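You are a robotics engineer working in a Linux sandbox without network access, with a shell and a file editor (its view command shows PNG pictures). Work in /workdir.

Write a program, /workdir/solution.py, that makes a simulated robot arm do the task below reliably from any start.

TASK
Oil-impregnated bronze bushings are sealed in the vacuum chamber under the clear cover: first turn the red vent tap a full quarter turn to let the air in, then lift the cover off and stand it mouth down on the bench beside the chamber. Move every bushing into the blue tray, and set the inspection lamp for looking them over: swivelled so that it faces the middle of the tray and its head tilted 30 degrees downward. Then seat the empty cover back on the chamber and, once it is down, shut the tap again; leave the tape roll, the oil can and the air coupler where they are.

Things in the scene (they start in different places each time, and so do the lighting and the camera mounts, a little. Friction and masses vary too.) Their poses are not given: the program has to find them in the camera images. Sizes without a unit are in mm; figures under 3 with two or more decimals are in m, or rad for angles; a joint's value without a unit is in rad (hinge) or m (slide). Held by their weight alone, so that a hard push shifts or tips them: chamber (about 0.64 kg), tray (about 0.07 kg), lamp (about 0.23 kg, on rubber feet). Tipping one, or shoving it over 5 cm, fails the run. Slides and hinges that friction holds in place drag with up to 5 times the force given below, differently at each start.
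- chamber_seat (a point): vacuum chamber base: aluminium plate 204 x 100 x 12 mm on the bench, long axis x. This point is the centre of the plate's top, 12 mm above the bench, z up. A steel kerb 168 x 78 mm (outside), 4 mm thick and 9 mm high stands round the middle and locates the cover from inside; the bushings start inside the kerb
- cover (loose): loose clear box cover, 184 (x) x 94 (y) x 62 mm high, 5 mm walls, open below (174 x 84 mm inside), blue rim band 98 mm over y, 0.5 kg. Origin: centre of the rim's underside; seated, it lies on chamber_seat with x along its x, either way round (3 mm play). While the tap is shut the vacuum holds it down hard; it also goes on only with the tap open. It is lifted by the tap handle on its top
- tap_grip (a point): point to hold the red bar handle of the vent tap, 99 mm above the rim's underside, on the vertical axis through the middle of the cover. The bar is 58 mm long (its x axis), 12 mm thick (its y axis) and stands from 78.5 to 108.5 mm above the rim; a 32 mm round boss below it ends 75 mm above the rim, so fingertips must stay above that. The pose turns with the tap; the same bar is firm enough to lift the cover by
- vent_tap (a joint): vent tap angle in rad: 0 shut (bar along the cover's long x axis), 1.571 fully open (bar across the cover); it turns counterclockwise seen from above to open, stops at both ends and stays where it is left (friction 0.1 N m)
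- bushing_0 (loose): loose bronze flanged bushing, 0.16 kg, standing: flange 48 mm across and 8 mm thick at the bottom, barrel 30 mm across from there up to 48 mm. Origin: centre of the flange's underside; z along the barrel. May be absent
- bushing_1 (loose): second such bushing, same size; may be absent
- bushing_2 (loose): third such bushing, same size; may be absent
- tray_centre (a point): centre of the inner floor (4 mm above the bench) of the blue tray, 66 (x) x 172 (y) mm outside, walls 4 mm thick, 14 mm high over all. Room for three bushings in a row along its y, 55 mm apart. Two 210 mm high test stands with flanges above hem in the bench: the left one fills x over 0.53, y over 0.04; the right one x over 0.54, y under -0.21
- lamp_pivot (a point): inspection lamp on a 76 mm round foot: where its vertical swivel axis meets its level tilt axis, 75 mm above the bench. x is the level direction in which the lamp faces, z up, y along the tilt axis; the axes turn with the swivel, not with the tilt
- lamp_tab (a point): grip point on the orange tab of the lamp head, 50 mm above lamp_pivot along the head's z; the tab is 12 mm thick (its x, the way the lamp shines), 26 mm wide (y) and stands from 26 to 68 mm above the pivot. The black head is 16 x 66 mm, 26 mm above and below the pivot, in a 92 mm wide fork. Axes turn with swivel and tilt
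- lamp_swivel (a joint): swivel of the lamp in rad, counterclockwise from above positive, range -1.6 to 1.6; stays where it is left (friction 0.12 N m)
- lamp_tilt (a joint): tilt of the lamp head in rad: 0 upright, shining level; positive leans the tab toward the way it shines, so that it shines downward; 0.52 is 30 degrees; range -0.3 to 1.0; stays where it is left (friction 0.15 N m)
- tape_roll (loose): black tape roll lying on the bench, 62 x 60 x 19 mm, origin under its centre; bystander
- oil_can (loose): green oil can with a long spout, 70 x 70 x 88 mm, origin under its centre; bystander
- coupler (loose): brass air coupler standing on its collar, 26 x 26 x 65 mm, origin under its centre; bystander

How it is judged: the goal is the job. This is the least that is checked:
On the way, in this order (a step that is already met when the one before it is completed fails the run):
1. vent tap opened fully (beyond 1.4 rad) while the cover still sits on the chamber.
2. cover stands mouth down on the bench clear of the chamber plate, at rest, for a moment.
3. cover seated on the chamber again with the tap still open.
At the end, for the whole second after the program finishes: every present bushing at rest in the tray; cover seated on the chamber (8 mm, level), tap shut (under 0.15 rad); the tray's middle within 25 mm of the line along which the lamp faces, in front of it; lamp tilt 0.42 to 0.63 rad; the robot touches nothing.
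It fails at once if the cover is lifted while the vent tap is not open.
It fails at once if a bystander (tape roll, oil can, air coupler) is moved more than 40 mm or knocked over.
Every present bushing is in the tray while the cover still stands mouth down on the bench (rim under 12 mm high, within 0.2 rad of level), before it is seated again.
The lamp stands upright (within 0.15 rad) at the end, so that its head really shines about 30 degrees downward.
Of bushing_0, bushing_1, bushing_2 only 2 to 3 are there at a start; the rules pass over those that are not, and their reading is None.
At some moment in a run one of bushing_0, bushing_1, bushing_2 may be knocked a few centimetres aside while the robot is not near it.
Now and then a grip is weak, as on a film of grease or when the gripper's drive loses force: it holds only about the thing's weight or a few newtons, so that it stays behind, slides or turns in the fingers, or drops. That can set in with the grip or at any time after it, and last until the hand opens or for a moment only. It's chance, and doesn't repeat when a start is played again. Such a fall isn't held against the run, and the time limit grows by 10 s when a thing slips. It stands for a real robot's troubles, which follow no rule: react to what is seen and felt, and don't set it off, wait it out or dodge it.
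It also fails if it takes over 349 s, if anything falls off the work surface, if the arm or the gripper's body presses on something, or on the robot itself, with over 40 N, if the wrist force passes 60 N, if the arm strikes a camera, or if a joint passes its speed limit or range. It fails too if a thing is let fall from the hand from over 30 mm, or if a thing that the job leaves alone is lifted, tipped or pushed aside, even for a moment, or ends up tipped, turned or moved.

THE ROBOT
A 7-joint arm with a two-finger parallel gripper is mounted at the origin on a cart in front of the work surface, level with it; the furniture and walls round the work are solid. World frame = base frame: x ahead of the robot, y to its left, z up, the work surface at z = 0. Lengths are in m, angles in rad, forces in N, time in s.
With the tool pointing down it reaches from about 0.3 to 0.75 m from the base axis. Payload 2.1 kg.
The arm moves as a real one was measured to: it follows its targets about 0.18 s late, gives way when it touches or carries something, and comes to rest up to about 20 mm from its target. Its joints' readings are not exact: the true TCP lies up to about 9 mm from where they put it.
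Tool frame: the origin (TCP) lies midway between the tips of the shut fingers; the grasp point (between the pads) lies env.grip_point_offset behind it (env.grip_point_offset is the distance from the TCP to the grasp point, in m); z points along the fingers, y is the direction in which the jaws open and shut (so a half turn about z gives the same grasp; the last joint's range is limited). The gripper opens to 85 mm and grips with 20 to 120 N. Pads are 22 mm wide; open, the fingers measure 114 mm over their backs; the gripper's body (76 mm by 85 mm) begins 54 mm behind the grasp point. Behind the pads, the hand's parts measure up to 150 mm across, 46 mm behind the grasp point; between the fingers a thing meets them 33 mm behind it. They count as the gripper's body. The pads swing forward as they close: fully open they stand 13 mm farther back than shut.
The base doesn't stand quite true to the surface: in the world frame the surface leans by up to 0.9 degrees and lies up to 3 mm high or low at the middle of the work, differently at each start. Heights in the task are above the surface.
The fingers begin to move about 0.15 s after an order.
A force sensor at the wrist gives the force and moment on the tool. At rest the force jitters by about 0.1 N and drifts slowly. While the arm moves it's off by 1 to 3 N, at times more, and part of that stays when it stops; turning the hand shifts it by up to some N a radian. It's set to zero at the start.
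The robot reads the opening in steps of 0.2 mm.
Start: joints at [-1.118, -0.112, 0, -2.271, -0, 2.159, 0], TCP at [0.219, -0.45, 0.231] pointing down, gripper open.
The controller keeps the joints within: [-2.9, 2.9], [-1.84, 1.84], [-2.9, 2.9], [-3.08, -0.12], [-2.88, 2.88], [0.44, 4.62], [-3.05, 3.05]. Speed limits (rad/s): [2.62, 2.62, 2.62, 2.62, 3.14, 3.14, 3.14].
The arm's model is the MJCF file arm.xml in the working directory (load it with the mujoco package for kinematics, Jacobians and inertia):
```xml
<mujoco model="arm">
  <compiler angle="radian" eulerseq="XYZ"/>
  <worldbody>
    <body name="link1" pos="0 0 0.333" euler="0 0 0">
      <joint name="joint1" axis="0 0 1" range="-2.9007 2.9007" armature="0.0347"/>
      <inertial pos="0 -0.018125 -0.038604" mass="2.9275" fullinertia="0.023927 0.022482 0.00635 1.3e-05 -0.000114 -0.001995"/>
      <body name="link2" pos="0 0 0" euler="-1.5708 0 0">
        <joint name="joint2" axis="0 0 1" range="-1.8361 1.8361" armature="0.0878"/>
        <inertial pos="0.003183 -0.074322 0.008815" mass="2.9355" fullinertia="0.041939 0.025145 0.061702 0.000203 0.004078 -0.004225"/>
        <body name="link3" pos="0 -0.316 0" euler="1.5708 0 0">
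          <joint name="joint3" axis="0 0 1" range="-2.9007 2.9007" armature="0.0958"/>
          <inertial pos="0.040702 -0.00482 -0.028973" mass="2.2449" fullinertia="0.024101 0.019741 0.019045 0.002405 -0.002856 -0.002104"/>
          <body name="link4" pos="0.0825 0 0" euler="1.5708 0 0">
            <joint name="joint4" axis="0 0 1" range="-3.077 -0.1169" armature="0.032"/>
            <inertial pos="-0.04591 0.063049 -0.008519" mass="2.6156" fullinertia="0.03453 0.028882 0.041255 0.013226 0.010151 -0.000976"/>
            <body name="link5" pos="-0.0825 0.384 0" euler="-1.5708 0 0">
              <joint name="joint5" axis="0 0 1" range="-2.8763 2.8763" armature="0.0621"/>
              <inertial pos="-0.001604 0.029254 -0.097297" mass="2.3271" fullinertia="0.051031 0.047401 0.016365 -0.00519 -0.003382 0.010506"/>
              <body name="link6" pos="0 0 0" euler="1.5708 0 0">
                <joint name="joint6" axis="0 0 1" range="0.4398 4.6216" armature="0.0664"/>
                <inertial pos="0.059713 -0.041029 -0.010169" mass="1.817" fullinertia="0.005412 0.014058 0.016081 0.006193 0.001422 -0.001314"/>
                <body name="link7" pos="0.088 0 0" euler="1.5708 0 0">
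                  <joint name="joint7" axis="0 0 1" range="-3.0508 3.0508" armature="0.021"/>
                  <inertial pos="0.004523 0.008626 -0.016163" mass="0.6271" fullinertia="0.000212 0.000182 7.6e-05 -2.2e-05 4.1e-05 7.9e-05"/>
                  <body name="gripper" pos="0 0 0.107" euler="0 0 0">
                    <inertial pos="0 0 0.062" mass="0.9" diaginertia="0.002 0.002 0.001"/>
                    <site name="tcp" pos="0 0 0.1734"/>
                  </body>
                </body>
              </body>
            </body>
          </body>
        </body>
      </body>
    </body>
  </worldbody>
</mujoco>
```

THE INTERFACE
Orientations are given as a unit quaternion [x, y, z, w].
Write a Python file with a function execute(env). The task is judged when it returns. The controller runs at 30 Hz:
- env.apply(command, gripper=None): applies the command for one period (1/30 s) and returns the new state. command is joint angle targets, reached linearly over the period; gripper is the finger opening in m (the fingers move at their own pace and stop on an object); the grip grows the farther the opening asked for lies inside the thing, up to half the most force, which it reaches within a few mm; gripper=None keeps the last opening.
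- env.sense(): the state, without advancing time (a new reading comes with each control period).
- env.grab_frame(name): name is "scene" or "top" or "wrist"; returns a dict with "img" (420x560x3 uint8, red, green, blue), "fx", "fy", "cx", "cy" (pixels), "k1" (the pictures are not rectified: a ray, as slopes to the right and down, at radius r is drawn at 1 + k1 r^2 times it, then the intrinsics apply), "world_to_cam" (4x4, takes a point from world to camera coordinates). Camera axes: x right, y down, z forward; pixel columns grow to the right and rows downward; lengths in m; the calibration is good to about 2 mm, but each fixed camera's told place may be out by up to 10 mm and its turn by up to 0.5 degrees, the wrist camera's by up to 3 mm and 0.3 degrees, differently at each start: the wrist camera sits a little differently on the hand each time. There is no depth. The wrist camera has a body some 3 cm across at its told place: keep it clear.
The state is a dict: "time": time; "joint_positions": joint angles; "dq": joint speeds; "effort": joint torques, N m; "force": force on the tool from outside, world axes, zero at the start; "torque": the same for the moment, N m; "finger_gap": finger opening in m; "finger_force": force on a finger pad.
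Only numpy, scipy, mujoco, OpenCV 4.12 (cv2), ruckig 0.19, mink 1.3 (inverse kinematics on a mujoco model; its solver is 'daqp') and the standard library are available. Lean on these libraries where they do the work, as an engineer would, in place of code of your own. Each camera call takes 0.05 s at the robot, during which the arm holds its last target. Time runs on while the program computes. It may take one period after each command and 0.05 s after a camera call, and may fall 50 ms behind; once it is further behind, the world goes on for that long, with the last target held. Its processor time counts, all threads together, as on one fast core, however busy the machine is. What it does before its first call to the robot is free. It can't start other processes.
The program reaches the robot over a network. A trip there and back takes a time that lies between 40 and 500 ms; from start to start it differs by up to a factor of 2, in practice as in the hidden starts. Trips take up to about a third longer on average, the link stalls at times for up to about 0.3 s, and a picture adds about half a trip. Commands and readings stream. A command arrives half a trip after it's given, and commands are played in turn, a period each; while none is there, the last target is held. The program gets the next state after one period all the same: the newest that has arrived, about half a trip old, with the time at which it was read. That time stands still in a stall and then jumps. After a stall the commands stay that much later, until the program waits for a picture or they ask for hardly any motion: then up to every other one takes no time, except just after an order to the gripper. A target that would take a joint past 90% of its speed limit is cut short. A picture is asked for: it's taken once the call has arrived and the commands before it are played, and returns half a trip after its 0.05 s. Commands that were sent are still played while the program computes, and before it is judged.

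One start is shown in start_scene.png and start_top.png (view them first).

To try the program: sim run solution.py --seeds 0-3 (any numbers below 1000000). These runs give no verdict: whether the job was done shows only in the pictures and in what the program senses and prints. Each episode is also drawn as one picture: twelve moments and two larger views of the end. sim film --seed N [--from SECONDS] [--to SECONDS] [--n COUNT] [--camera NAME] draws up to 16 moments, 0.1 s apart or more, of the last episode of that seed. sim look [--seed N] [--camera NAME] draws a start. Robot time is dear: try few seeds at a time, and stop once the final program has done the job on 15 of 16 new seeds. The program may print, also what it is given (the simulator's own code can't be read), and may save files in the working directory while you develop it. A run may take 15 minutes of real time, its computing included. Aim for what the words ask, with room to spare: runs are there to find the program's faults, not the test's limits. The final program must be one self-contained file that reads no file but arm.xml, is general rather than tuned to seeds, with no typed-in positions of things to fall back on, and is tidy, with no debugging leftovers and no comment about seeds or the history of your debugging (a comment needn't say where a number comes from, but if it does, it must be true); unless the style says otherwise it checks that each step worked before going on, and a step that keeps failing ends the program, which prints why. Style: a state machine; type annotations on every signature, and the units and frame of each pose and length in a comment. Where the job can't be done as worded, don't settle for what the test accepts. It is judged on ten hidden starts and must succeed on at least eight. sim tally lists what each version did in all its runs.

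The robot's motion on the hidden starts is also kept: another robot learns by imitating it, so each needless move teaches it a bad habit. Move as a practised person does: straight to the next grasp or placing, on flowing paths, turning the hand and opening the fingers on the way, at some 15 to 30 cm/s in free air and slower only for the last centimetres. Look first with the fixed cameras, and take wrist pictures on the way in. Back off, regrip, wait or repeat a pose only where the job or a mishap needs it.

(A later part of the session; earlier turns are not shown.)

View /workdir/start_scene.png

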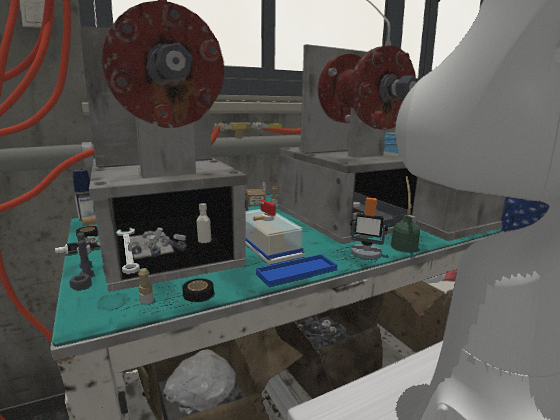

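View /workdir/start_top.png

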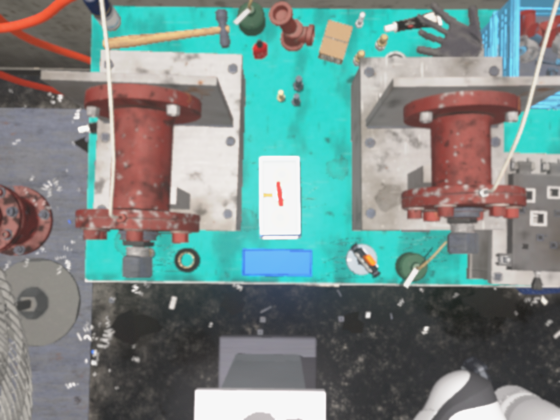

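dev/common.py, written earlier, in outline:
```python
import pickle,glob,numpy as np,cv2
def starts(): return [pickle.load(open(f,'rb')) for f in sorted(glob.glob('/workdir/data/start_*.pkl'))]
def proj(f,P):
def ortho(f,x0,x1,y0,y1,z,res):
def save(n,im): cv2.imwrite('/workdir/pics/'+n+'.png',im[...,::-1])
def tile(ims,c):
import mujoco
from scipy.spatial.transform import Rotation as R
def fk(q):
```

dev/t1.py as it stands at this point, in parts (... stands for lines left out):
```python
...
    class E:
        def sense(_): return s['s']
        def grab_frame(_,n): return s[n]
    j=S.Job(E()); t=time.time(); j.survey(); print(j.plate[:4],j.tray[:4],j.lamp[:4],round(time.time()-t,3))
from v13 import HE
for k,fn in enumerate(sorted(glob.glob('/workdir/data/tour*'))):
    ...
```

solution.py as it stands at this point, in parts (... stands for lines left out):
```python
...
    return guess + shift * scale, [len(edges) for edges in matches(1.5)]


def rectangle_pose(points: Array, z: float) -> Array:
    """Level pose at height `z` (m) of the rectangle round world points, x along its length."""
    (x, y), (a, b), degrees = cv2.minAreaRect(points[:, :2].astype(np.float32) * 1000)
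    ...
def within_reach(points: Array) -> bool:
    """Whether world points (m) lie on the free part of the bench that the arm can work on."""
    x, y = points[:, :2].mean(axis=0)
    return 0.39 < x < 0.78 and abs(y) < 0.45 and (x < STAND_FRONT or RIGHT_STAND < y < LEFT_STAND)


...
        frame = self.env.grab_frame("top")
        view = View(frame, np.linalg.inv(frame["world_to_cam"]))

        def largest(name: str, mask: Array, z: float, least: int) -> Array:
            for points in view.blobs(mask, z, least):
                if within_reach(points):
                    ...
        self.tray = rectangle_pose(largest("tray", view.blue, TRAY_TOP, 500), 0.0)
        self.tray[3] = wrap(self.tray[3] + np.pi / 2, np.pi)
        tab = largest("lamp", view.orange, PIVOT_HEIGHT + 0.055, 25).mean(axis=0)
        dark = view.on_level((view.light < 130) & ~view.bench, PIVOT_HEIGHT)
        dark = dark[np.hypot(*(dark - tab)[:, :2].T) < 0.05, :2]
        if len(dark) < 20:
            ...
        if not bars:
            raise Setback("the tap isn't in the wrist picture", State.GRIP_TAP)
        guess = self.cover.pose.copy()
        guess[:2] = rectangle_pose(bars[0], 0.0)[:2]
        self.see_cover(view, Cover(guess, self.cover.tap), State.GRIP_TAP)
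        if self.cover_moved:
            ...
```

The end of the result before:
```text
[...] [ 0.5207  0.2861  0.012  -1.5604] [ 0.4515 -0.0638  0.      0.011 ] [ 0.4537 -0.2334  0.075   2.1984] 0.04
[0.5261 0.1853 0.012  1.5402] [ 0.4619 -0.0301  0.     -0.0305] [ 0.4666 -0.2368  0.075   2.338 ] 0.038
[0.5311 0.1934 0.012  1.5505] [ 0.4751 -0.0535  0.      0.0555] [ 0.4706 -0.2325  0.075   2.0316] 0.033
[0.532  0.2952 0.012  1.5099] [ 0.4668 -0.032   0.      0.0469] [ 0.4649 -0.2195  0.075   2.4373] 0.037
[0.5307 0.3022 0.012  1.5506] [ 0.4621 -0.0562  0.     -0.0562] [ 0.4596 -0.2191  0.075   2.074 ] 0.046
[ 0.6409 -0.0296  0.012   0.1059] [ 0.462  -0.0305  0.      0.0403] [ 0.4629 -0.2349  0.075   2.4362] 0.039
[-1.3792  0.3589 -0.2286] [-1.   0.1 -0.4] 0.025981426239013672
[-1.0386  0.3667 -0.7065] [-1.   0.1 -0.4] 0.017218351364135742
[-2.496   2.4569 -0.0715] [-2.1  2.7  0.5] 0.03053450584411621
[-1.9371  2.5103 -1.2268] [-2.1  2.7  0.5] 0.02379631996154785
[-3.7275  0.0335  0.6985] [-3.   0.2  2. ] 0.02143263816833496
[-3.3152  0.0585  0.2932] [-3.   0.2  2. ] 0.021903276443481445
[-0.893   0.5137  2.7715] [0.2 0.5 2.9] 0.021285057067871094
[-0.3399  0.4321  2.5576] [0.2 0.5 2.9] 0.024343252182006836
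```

```bash
cd /workdir; python - <<'E'
s=open('solution.py').read()
a=s.index("        def largest(name"); b=s.index("        dark = view.on_level(")
s=s[:a]+'''        def find(name: str, mask: Array, z: float, size: tuple[float, float]) -> Array:
            """Pose of the largest patch that is about `size` (m, long by short) at the height z."""
            for points in view.blobs(mask, z, 20):
                pose, sides = rectangle(points)
                if within_reach(pose) and np.abs(sides - size).max() < 0.01 + 0.15 * size[0]:
                    return pose
            raise Setback(f"the {name} isn't in the top picture", State.SURVEY)

        pale = (view.light > 150) & ~view.bench & ~view.blue
        lid = find("cover", pale, PLATE_TOP + 0.062, (0.184, 0.094))
        bar = find("tap", view.red & view.silhouette(placed([box(0.1, 0.1, 0.0, 0.05)], lid)),
                   PLATE_TOP + 0.105, (0.058, 0.012))
        self.plate = make_pose(*bar[:2], PLATE_TOP, lid[3])
        self.cover = Cover(self.plate, bar[3] - lid[3])
        tray = find("tray", view.blue, TRAY_TOP, (0.172, 0.066))
        self.tray = make_pose(*tray[:2], 0.0, wrap(tray[3] + np.pi / 2, np.pi))
        away = ~view.silhouette(placed(COVER, self.plate))
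        tab = find("lamp", view.orange & away, PIVOT_HEIGHT + 0.055, (0.030, 0.016))[:3]
'''+s[b:]
a=s.index("def rectangle_pose"); b=s.index("    return 0.39 < x")
s=s[:a]+'''def rectangle(points: Array) -> tuple[Array, Array]:
    """The rectangle round level world points: its pose, x along its length, and its sides (m)."""
    (x, y), (a, b), degrees = cv2.minAreaRect(points[:, :2].astype(np.float32))
    yaw = np.radians(degrees) + (np.pi / 2 if a < b else 0)
    return make_pose(x, y, points[0, 2], wrap(yaw, np.pi)), np.array([max(a, b), min(a, b)])


def within_reach(pose: Array) -> bool:
    """Whether a pose lies over the free part of the bench that the arm can work on."""
    x, y = pose[:2]
'''+s[b:]
s=s.replace("rectangle_pose(bars[0], 0.0)[:2]","rectangle(bars[0])[0][:2]")
open('solution.py','w').write(s)
E
cd dev; sed -i 's/j.plate\[:4\],/j.plate[:4],round(j.cover.tap,2),/' t1.py; python t1.py | head -20
cat > show.py <<'E'
from common import *
import sys,os; os.chdir('/workdir'); sys.path.insert(0,'/workdir'); import solution as S
def load(a):
    fs=sorted(glob.glob('/workdir/data/run_*')); return pickle.load(open(fs[int(a)] if len(a)<5 else [f for f in fs if a in f][0],'rb'))
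def job(f):
    class E:
        def sense(_): return f['s']
        def grab_frame(_,n): return f
    j=S.Job(E()); j.camera_shift=f['shift']; k=f['know']
    for n in('plate','tray','lamp','held'):
        if n in k: setattr(j,n,k[n].copy())
    if 'cover' in k: j.cover=S.Cover(k['cover'][:6].copy(),k['cover'][6])
    j.bushings=[b.copy() for b in k['b']]; return j
def draw(v,im,solids,col=(255,0,255),k=1):
    for s in solids:
        p=v.rectified(s); h=cv2.convexHull(p.astype(np.float32),returnPoints=False)[:,0]; s=s[np.r_[h,h[0]]]
        s=np.vstack([np.linspace(a,b,6) for a,b in zip(s[:-1],s[1:])])
        cv2.polylines(im,[(np.clip((v.pixels(s)+.5)*k-.5,-3e3,3e3)*16).astype(np.int32)],True,col,1,cv2.LINE_AA,4)
if __name__=='__main__':
    L=load(sys.argv[1]); log=L['log']; A=job(L['pics'][0]).arm
    for n,i,t,k in L['ev']: print('%5.1f %4d %s'%(t,i,n),end=' | ')
    print(); ims=[]
    P=L['pics']
    for n,f in enumerate(P):
        if f['name']!='wrist': continue
        j=job(f); v=j.look(); e=(v.hand-log[f['i']-1][2])*1e3
        print('%5.1f %-14s'%(f['s']['time'],f['st']),v.hand.round(3),'err',e.round(1),'F',f['s']['force'].round(1),'gap %.1f'%(v.gap*1e3))
        im=f['img'].copy(); cv2.putText(im,'%d %s %.1f'%(n,f['st'],f['s']['time']),(5,410),0,.6,(255,255,0),2); ims.append(im)
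    if '-k' in sys.argv:
        for n,i,t,k in L['ev']+[('end',0,0,L['end'])]: print(n,{a:np.round(b,4).tolist() for a,b in k.items()})
    save('a',tile([cv2.resize(i,None,fx=.85,fy=.85,interpolation=cv2.INTER_AREA) for i in ims],4))
    i=np.arange(len(log))/30; tg=np.array([l[2] for l in log]); h=np.array([A.hand_at(l[3]['joint_positions']+S.JOINT_OFFSET) for l in log])
    g=lambda k:np.array([l[3][k] for l in log])
    plot('p',[('xyz'[a],[(i,tg[:,a]),(i,h[:,a])]) for a in range(3)]+[('ang',[(i,tg[:,3:]),(i,h[:,3:])]),('F',[(i,g('force'))]),('T',[(i,g('torque'))]),('gap/ff',[(i,g('finger_gap')*1e3),(i,g('finger_force'))]),('speed',[(i[1:],np.linalg.norm(np.diff(tg[:,:3],axis=0),axis=1)*30)])],H=170,W=1900)
E
cd ..; sim run dev/wrap.py --seeds 0-0; cd dev; python show.py -1
```

```text
[ 0.6293 -0.0181  0.012   0.0448] 0.06 [ 0.4563 -0.0219  0.      0.0261] [ 0.4641 -0.2397  0.075   2.7369] 0.091
[ 0.6448 -0.046   0.012  -0.0581] 0.06 [ 0.4694 -0.0521  0.     -0.0213] [ 0.4761 -0.2272  0.075   2.5727] 0.086
[ 0.6322 -0.0436  0.012  -0.0456] 0.02 [ 0.4737 -0.0442  0.      0.049 ] [ 0.4726 -0.2323  0.075   2.054 ] 0.083
[ 0.6164 -0.0539  0.012   0.0073] 0.14 [ 0.4611 -0.0799  0.      0.0085] [ 0.468  -0.2447  0.075   2.4436] 0.08
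[ 0.6442 -0.035   0.012  -0.024 ] 0.0 [ 0.4654 -0.0839  0.      0.036 ] [ 0.4659 -0.2315  0.075   2.2969] 0.083
[ 0.6449 -0.0368  0.012  -0.0505] 0.16 [ 0.4568 -0.0765  0.     -0.0062] [ 0.4583 -0.2202  0.075   2.2664] 0.084
[ 0.638  -0.0476  0.012  -0.0113] 0.04 [ 0.4615 -0.0656  0.      0.022 ] [ 0.4642 -0.2367  0.075   2.4366] 0.109
[ 0.6413 -0.0335  0.012  -0.0275] 0.02 [ 0.4675 -0.0866  0.      0.0123] [ 0.4697 -0.2317  0.075   2.4263] 0.09
[ 0.6281 -0.035   0.012   0.02  ] 0.06 [ 0.4614 -0.0923  0.     -0.03  ] [ 0.4678 -0.2451  0.075   2.3102] 0.079
[ 0.6598 -0.0401  0.012   0.026 ] 0.09 [ 0.4771 -0.03    0.      0.0448] [ 0.4786 -0.2332  0.075   2.1174] 0.092
[ 0.6068 -0.0404  0.012  -0.0471] 0.06 [ 0.4515 -0.0638  0.      0.011 ] [ 0.4544 -0.2335  0.075   2.1984] 0.098
[ 0.6528 -0.0423  0.012  -0.031 ] 0.13 [ 0.4619 -0.0301  0.     -0.0305] [ 0.4668 -0.237   0.075   2.338 ] 0.076
[ 0.6579 -0.0277  0.012  -0.021 ] 0.13 [ 0.4751 -0.0535  0.      0.0555] [ 0.4704 -0.2326  0.075   2.0281] 0.084
[ 0.6234 -0.024   0.012  -0.0372] 0.06 [ 0.4668 -0.032   0.      0.0469] [ 0.4646 -0.2195  0.075   2.4373] 0.092
[ 0.6444 -0.0309  0.012   0.0428] 0.15 [ 0.4621 -0.0562  0.     -0.0562] [ 0.4599 -0.2186  0.075   2.081 ] 0.088
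[ 0.6409 -0.0296  0.012  -0.059 ] 0.16 [ 0.462  -0.0305  0.      0.0403] [ 0.4634 -0.2348  0.075   2.4362] 0.088
[-1.3792  0.3589 -0.2286] [-1.   0.1 -0.4] 0.014118432998657227
[-1.0386  0.3667 -0.7065] [-1.   0.1 -0.4] 0.013292551040649414
[-2.496   2.4569 -0.0715] [-2.1  2.7  0.5] 0.013661623001098633
[-1.9371  2.5103 -1.2268] [-2.1  2.7  0.5] 0.014451980590820312
seed 0: ran (49.95 s, 0.37 s of it while the program computed)
  peaks (forces smoothed over 0.04 s; joint_speed as a share of its limit): {'wrist_N': 28.39, 'joint_speed': 0.91}
  printed:
    32.3 s, INSPECT: the lamp isn't set right
    Done: 2 bushings in the tray, lamp set, chamber shut.
    data/run_1799219911066.pkl shift [-0.0032 -0.0008 -0.0002]
seed 0 drawn, picture: /workdir/pics/film_26_0.png
1 run
  0.0    0 survey |   0.0    0 grip_tap |   5.0  133 open_tap |   6.9  184 park_cover |  10.0  275 find_bushings |  11.7  318 pick_bushing |  13.7  375 place_bushing |  16.5  451 pick_bushing |  20.3  555 place_bushing |  23.7  644 pick_bushing |  23.7  644 set_lamp |  30.4  831 inspect |  32.3  873 set_lamp |  36.9  999 inspect |  38.6 1041 grip_tap |  42.1 1134 seat_cover |  45.1 1205 shut_tap |  47.1 1256 withdraw | 
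  3.4 grip_tap       [ 0.656 -0.054  0.185 -0.003  0.137 -0.001] err [ 1.   0.4  2.4 -3.1 -3.3 -1.2] F [-0.7  0.   0.1] gap 28.1
  6.9 open_tap       [ 0.641 -0.045  0.103  1.543  0.14   0.004] err [ 0.7  1.4  1.3 -5.6 -5.6  0.7] F [-1.  -0.6  7.9] gap 10.7
 11.7 find_bushings  [ 0.637 -0.062  0.177  0.649  0.003 -0.006] err [ 0.7 -1.2  1.3 -6.6  3.3 -6.4] F [-0.7 -0.5 -0.1] gap 44.0
 15.5 place_bushing  [ 0.466 -0.004  0.05   0.999  0.009 -0.009] err [ 0.9 -3.   0.9 -0.7  8.6 -9.3] F [-0.9 -0.7 -1.4] gap 28.5
 18.7 pick_bushing   [ 0.703 -0.049  0.112  0.599  0.    -0.002] err [ 1.6 -0.9  1.4 -0.6  0.3 -1.6] F [-0.6 -0.3 -0.3] gap 44.0
 22.6 place_bushing  [ 0.465 -0.11   0.051  1.     0.009 -0.007] err [ 0.4 -3.3  0.9  0.3  9.  -6.7] F [-0.6 -0.4 -1.3] gap 28.5
 25.9 set_lamp       [ 0.482 -0.218  0.2    1.003  0.001  0.001] err [-0.7 -0.4  0.3  1.4  1.1  0.9] F [-0.7 -0.5  0.2] gap 44.0
 32.3 inspect        [ 0.522 -0.12   0.212  0.302  0.001 -0.002] err [ 0.9  0.9  2.2  2.   0.9 -1.7] F [-0.4 -0.   0.2] gap 28.1
 33.7 set_lamp       [ 0.478 -0.232  0.205  0.072  0.002 -0.005] err [-1.2 -0.5  0.5 -0.5  2.  -5.2] F [-0.5  0.2 -0.1] gap 28.1
 38.6 inspect        [ 0.517 -0.122  0.211  0.302 -0.001 -0.   ] err [ 0.1 -0.7  1.4  1.5 -0.7 -0.3] F [-0.6 -0.  -0.1] gap 28.1
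 40.3 grip_tap       [ 0.636 -0.11   0.189  1.547  0.142  0.   ] err [-0.8 -0.3  1.3  2.4  2.3  0.4] F [-0.5 -0.6  0.1] gap 28.1
 43.8 seat_cover     [ 0.643 -0.048  0.122  1.528  0.141  0.001] err [ 0.9 -0.3  0.6 -1.2  3.3 -0.4] F [-0.6 -0.9 -4.4] gap 10.8
 45.1 seat_cover     [ 0.642 -0.05   0.101  1.523  0.135 -0.003] err [ 1.3 -0.9  2.1  0.9  3.2 -0.5] F [-1.5 -0.6  2.5] gap 10.8
 47.1 shut_tap       [ 0.639 -0.047  0.101 -0.052  0.139 -0.006] err [-0.7 -0.3 -0.1  0.4  4.3 -2.2] F [-2.1 -0.2  7.9] gap 10.8
 48.5 withdraw       [ 0.64  -0.051  0.173 -0.057  0.135 -0.017] err [  0.9  -2.3   2.2  -5.   -4.5 -10.9] F [-0.3 -0.   0.1] gap 28.1
```

View /workdir/pics/a.png

View /workdir/pics/p.png

View /workdir/pics/film_26_0.png

```bash
cd /workdir/dev; python show.py -1 -k | tail -20
```

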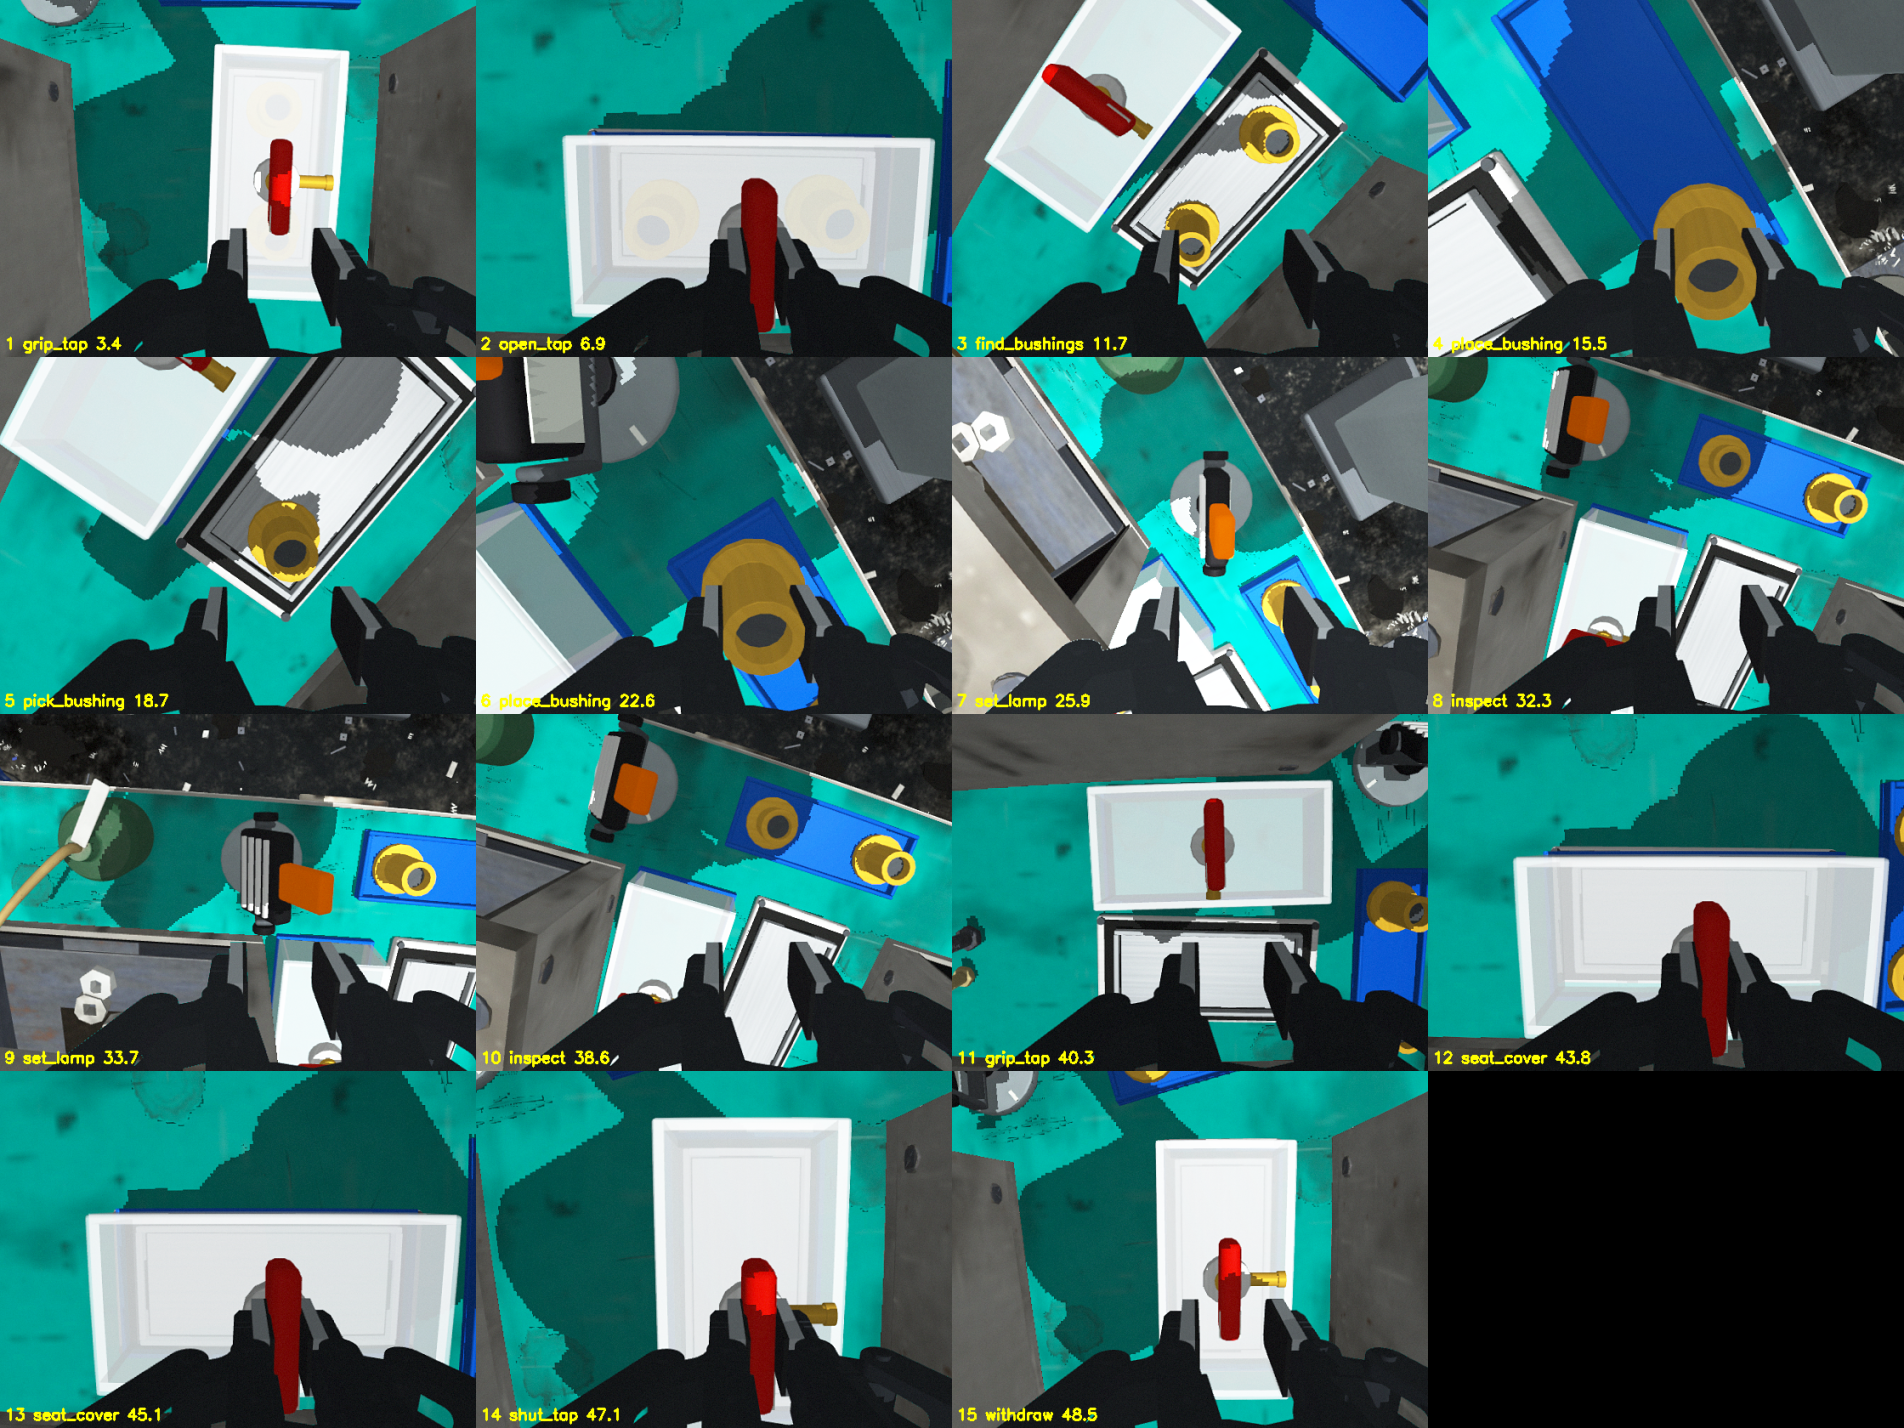

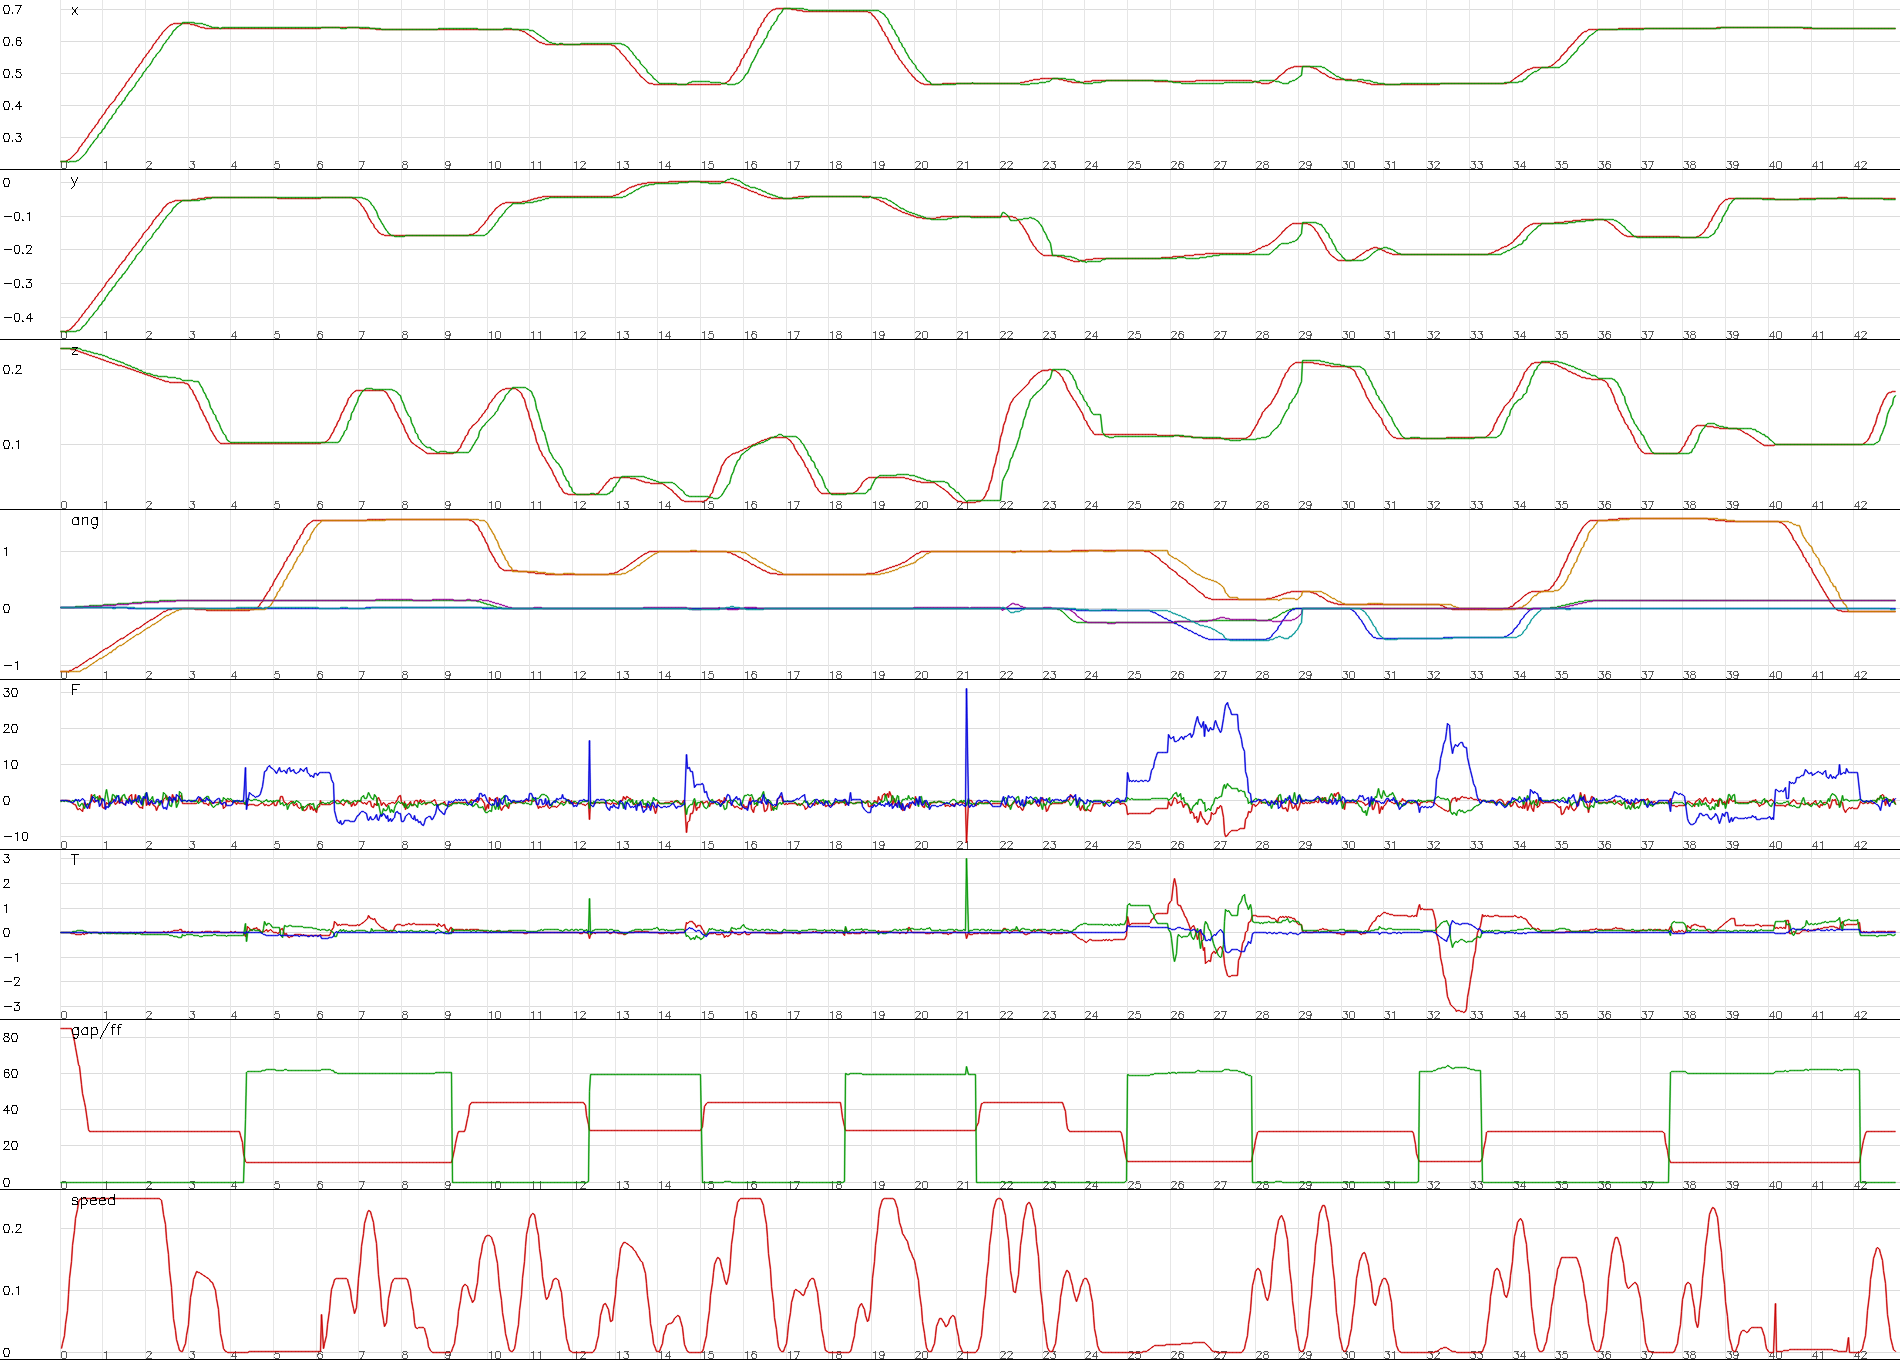

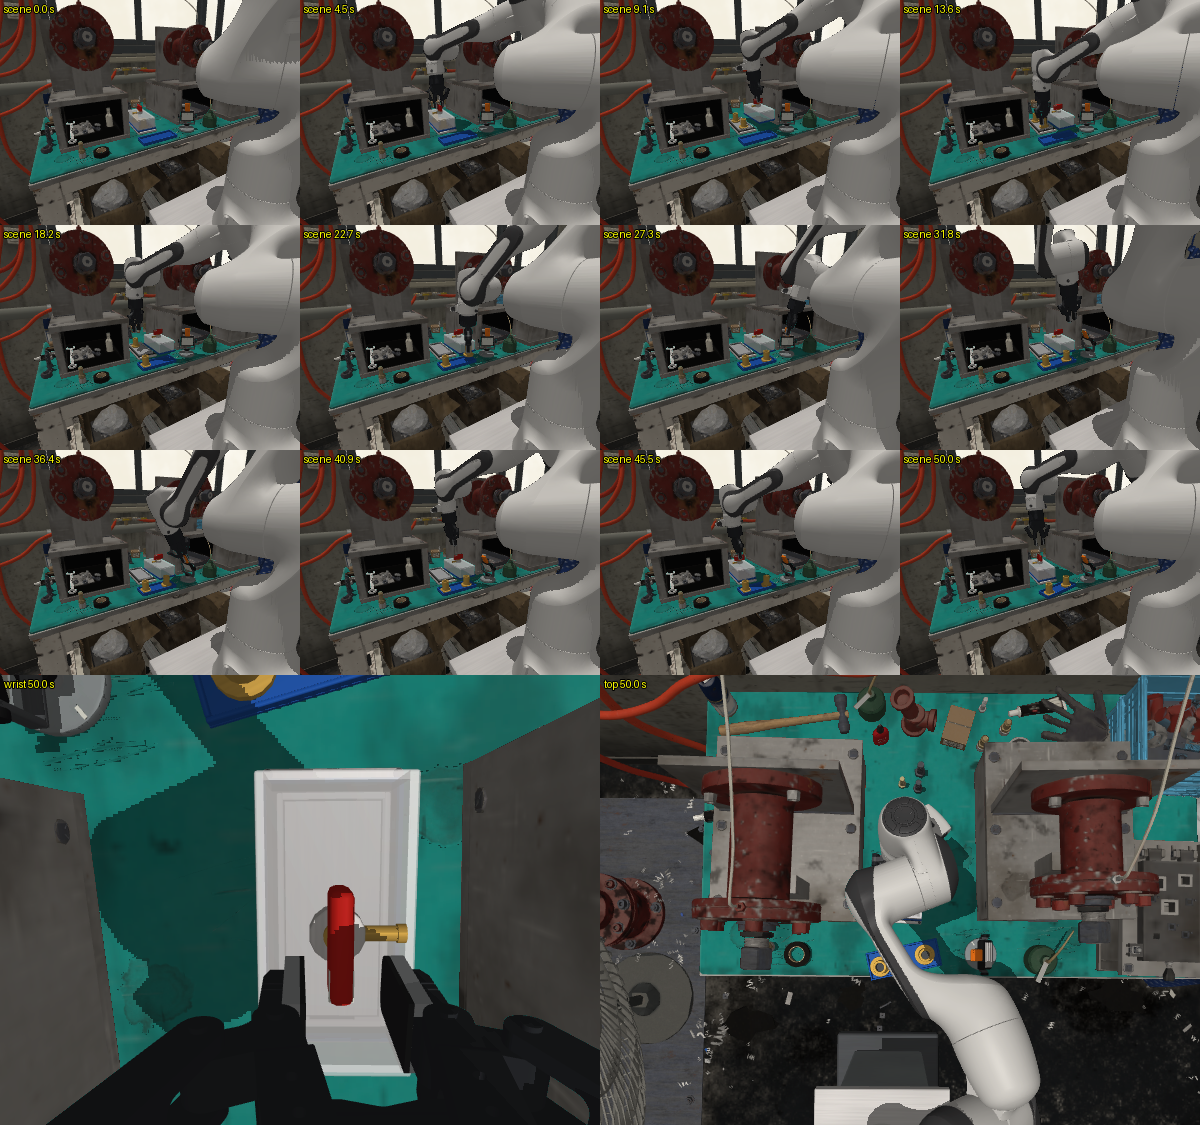

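```text
 48.5 withdraw       [ 0.64  -0.051  0.173 -0.057  0.135 -0.017] err [  0.9  -2.3   2.2  -5.   -4.5 -10.9] F [-0.3 -0.   0.1] gap 28.1
survey {'b': []}
grip_tap {'plate': [0.6448, -0.046, 0.012, -0.0582, 0.0, 0.0], 'tray': [0.47, -0.052, 0.0, -0.0053, 0.0, 0.0], 'lamp': [0.4761, -0.2272, 0.075, 2.5727, 0.0, 0.0], 'cover': [0.6448, -0.046, 0.012, -0.0582, 0.0, 0.0, 0.0578], 'b': []}
open_tap {'plate': [0.6405, -0.0458, 0.0154, -0.0476, 0.0, 0.0], 'tray': [0.47, -0.052, 0.0, -0.0053, 0.0, 0.0], 'lamp': [0.4761, -0.2272, 0.075, 2.5727, 0.0, 0.0], 'held': [0.0112, -0.0006, -0.0869, -0.0178, -0.137, 0.0002], 'cover': [0.6405, -0.0458, 0.0154, -0.0476, 0.0055, 0.003, 0.0163], 'b': []}
park_cover {'plate': [0.6418, -0.0456, 0.0155, -0.0448, 0.0, 0.0], 'tray': [0.47, -0.052, 0.0, -0.0053, 0.0, 0.0], 'lamp': [0.4761, -0.2272, 0.075, 2.5727, 0.0, 0.0], 'held': [0.0119, -0.0007, -0.0864, -1.5881, -0.0048, 0.1433], 'cover': [0.6418, -0.0456, 0.0155, -0.0448, -0.0034, 0.0035, 1.5761], 'b': []}
find_bushings {'plate': [0.6418, -0.0456, 0.0155, -0.0448, 0.0, 0.0], 'tray': [0.47, -0.052, 0.0, -0.0053, 0.0, 0.0], 'lamp': [0.4761, -0.2272, 0.075, 2.5727, 0.0, 0.0], 'held': [0.0119, -0.0007, -0.0864, -1.5881, -0.0048, 0.1433], 'cover': [0.6367, -0.1575, 0.0015, -0.0314, 0.0, 0.0, 1.5761], 'b': []}
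pick_bushing {'plate': [0.6414, -0.0458, 0.0168, -0.0476, 0.0, 0.0], 'tray': [0.4649, -0.0536, 0.0024, -0.0117, 0.0, 0.0], 'lamp': [0.4761, -0.2272, 0.075, 2.5727, 0.0, 0.0], 'held': [0.0119, -0.0007, -0.0864, -1.5881, -0.0048, 0.1433], 'cover': [0.6367, -0.1575, 0.0015, -0.0314, 0.0, 0.0, 1.5761], 'b': [[0.5895, -0.0419, 0.0142, 0.0, -0.0045, 0.0116], [0.6938, -0.042, 0.0154, 0.0, -0.0089, 0.0026]]}
place_bushing {'plate': [0.6414, -0.0458, 0.0168, -0.0476, 0.0, 0.0], 'tray': [0.4649, -0.0536, 0.0024, -0.0117, 0.0, 0.0], 'lamp': [0.4761, -0.2272, 0.075, 2.5727, 0.0, 0.0], 'held': [-0.0004, 0.0, -0.0205, 0.0, -0.0015, 0.0172], 'cover': [0.6367, -0.1575, 0.0015, -0.0314, 0.0, 0.0, 1.5761], 'b': [[0.6938, -0.042, 0.0154, 0.0, -0.0089, 0.0026]]}
pick_bushing {'plate': [0.6414, -0.0458, 0.0168, -0.0476, 0.0, 0.0], 'tray': [0.4653, -0.0536, 0.0038, -0.0146, 0.0, 0.0], 'lamp': [0.4761, -0.2272, 0.075, 2.5727, 0.0, 0.0], 'held': [0.0009, 0.0008, -0.019, 0.0001, 0.0016, 0.0107], 'cover': [0.6367, -0.1575, 0.0015, -0.0314, 0.0, 0.0, 1.5761], 'b': [[0.6938, -0.042, 0.0154, 0.0, -0.0089, 0.0026], [0.4661, -0.0006, 0.0078, -0.0146, -0.0, 0.0]]}
place_bushing {'plate': [0.6414, -0.0458, 0.0168, -0.0476, 0.0, 0.0], 'tray': [0.4653, -0.0536, 0.0038, -0.0146, 0.0, 0.0], 'lamp': [0.4761, -0.2272, 0.075, 2.5727, 0.0, 0.0], 'held': [-0.0012, 0.0, -0.0202, 0.0, -0.0003, 0.0021], 'cover': [0.6367, -0.1575, 0.0015, -0.0314, 0.0, 0.0, 1.5761], 'b': [[0.4661, -0.0006, 0.0078, -0.0146, -0.0, 0.0]]}
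pick_bushing {'plate': [0.6414, -0.0458, 0.0168, -0.0476, 0.0, 0.0], 'tray': [0.4669, -0.051, 0.0031, -0.0109, 0.0, 0.0], 'lamp': [0.4761, -0.2272, 0.075, 2.5727, 0.0, 0.0], 'held': [-0.0006, 0.0003, -0.0186, 0.0, 0.0115, 0.0082], 'cover': [0.6367, -0.1575, 0.0015, -0.0314, 0.0, 0.0, 1.5761], 'b': [[0.4661, -0.0006, 0.0078, -0.0146, -0.0, 0.0], [0.4663, -0.104, 0.0071, -0.0109, -0.0, 0.0]]}
set_lamp {'plate': [0.6414, -0.0458, 0.0168, -0.0476, 0.0, 0.0], 'tray': [0.4669, -0.051, 0.0031, -0.0109, 0.0, 0.0], 'lamp': [0.4761, -0.2272, 0.075, 2.5727, 0.0, 0.0], 'held': [-0.0006, 0.0003, -0.0186, 0.0, 0.0115, 0.0082], 'cover': [0.6367, -0.1575, 0.0015, -0.0314, 0.0, 0.0, 1.5761], 'b': [[0.4661, -0.0006, 0.0078, -0.0146, -0.0, 0.0], [0.4663, -0.104, 0.0071, -0.0109, -0.0, 0.0]]}
inspect {'plate': [0.6414, -0.0458, 0.0168, -0.0476, 0.0, 0.0], 'tray': [0.4669, -0.051, 0.0031, -0.0109, 0.0, 0.0], 'lamp': [0.475, -0.2301, 0.0774, 1.6009, 0.5386, 0.0], 'held': [-0.0006, 0.0003, -0.0186, 0.0, 0.0115, 0.0082], 'cover': [0.6367, -0.1575, 0.0015, -0.0314, 0.0, 0.0, 1.5761], 'b': [[0.4661, -0.0006, 0.0078, -0.0146, -0.0, 0.0], [0.4663, -0.104, 0.0071, -0.0109, -0.0, 0.0]]}
set_lamp {'plate': [0.6414, -0.0458, 0.0168, -0.0476, 0.0, 0.0], 'tray': [0.4667, -0.0511, 0.0036, -0.0119, 0.0, 0.0], 'lamp': [0.4671, -0.2323, 0.0793, 1.6433, 0.5355, 0.0], 'held': [-0.0006, 0.0003, -0.0186, 0.0, 0.0115, 0.0082], 'cover': [0.6367, -0.1575, 0.0015, -0.0314, 0.0, 0.0, 1.5761], 'b': [[0.4664, -0.1011, 0.004, 0.0, -0.0001, 0.0006], [0.4682, 0.0089, 0.0047, 0.0, -0.0007, 0.0076]]}
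inspect {'plate': [0.6414, -0.0458, 0.0168, -0.0476, 0.0, 0.0], 'tray': [0.4667, -0.0511, 0.0036, -0.0119, 0.0, 0.0], 'lamp': [0.4668, -0.2321, 0.078, 1.5565, 0.5086, 0.0], 'held': [-0.0006, 0.0003, -0.0186, 0.0, 0.0115, 0.0082], 'cover': [0.6367, -0.1575, 0.0015, -0.0314, 0.0, 0.0, 1.5761], 'b': [[0.4664, -0.1011, 0.004, 0.0, -0.0001, 0.0006], [0.4682, 0.0089, 0.0047, 0.0, -0.0007, 0.0076]]}
grip_tap {'plate': [0.6414, -0.0458, 0.0168, -0.0476, 0.0, 0.0], 'tray': [0.4667, -0.051, 0.0035, -0.0119, 0.0, 0.0], 'lamp': [0.467, -0.2317, 0.0793, 1.5646, 0.5283, 0.0], 'held': [-0.0006, 0.0003, -0.0186, 0.0, 0.0115, 0.0082], 'cover': [0.6367, -0.1575, 0.0015, -0.0314, 0.0, 0.0, 1.5761], 'b': [[0.4665, -0.1011, 0.0041, 0.0, -0.0027, 0.0085], [0.4681, 0.0091, 0.0044, 0.0, -0.002, 0.0062]]}
seat_cover {'plate': [0.642, -0.0449, 0.0165, -0.0471, 0.0, 0.0], 'tray': [0.4667, -0.051, 0.0035, -0.0119, 0.0, 0.0], 'lamp': [0.467, -0.2317, 0.0793, 1.5646, 0.5283, 0.0], 'held': [0.0146, 0.0001, -0.0848, -1.5766, -0.0005, 0.1377], 'cover': [0.6382, -0.1597, 0.0023, 0.0058, -0.0026, 0.0076, 1.5764], 'b': [[0.4665, -0.1011, 0.0041, 0.0, -0.0027, 0.0085], [0.4681, 0.0091, 0.0044, 0.0, -0.002, 0.0062]]}
shut_tap {'plate': [0.642, -0.0449, 0.0165, -0.0471, 0.0, 0.0], 'tray': [0.4667, -0.051, 0.0035, -0.0119, 0.0, 0.0], 'lamp': [0.467, -0.2317, 0.0793, 1.5646, 0.5283, 0.0], 'held': [0.0145, -0.0001, -0.0842, -1.5706, 0.0039, 0.1331], 'cover': [0.6428, -0.047, 0.0157, -0.0476, 0.0005, -0.0017, 1.5502], 'b': [[0.4665, -0.1011, 0.0041, 0.0, -0.0027, 0.0085], [0.4681, 0.0091, 0.0044, 0.0, -0.002, 0.0062]]}
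withdraw {'plate': [0.642, -0.0449, 0.0165, -0.0471, 0.0, 0.0], 'tray': [0.4667, -0.051, 0.0035, -0.0119, 0.0, 0.0], 'lamp': [0.467, -0.2317, 0.0793, 1.5646, 0.5283, 0.0], 'held': [0.0143, 0.0002, -0.0847, 0.0045, -0.1332, 0.0002], 'cover': [0.6415, -0.0471, 0.0152, -0.0467, 0.0059, -0.0048, 0.0082], 'b': [[0.4665, -0.1011, 0.0041, 0.0, -0.0027, 0.0085], [0.4681, 0.0091, 0.0044, 0.0, -0.002, 0.0062]]}
end {'plate': [0.642, -0.0449, 0.0165, -0.0471, 0.0, 0.0], 'tray': [0.4667, -0.051, 0.0035, -0.0119, 0.0, 0.0], 'lamp': [0.467, -0.2317, 0.0793, 1.5646, 0.5283, 0.0], 'held': [0.0143, 0.0002, -0.0847, 0.0045, -0.1332, 0.0002], 'cover': [0.6399, -0.0469, 0.0147, -0.0488, 0.0239, 0.0012, -0.0002], 'b': [[0.4665, -0.1011, 0.0041, 0.0, -0.0027, 0.0085], [0.4681, 0.0091, 0.0044, 0.0, -0.002, 0.0062]]}
```

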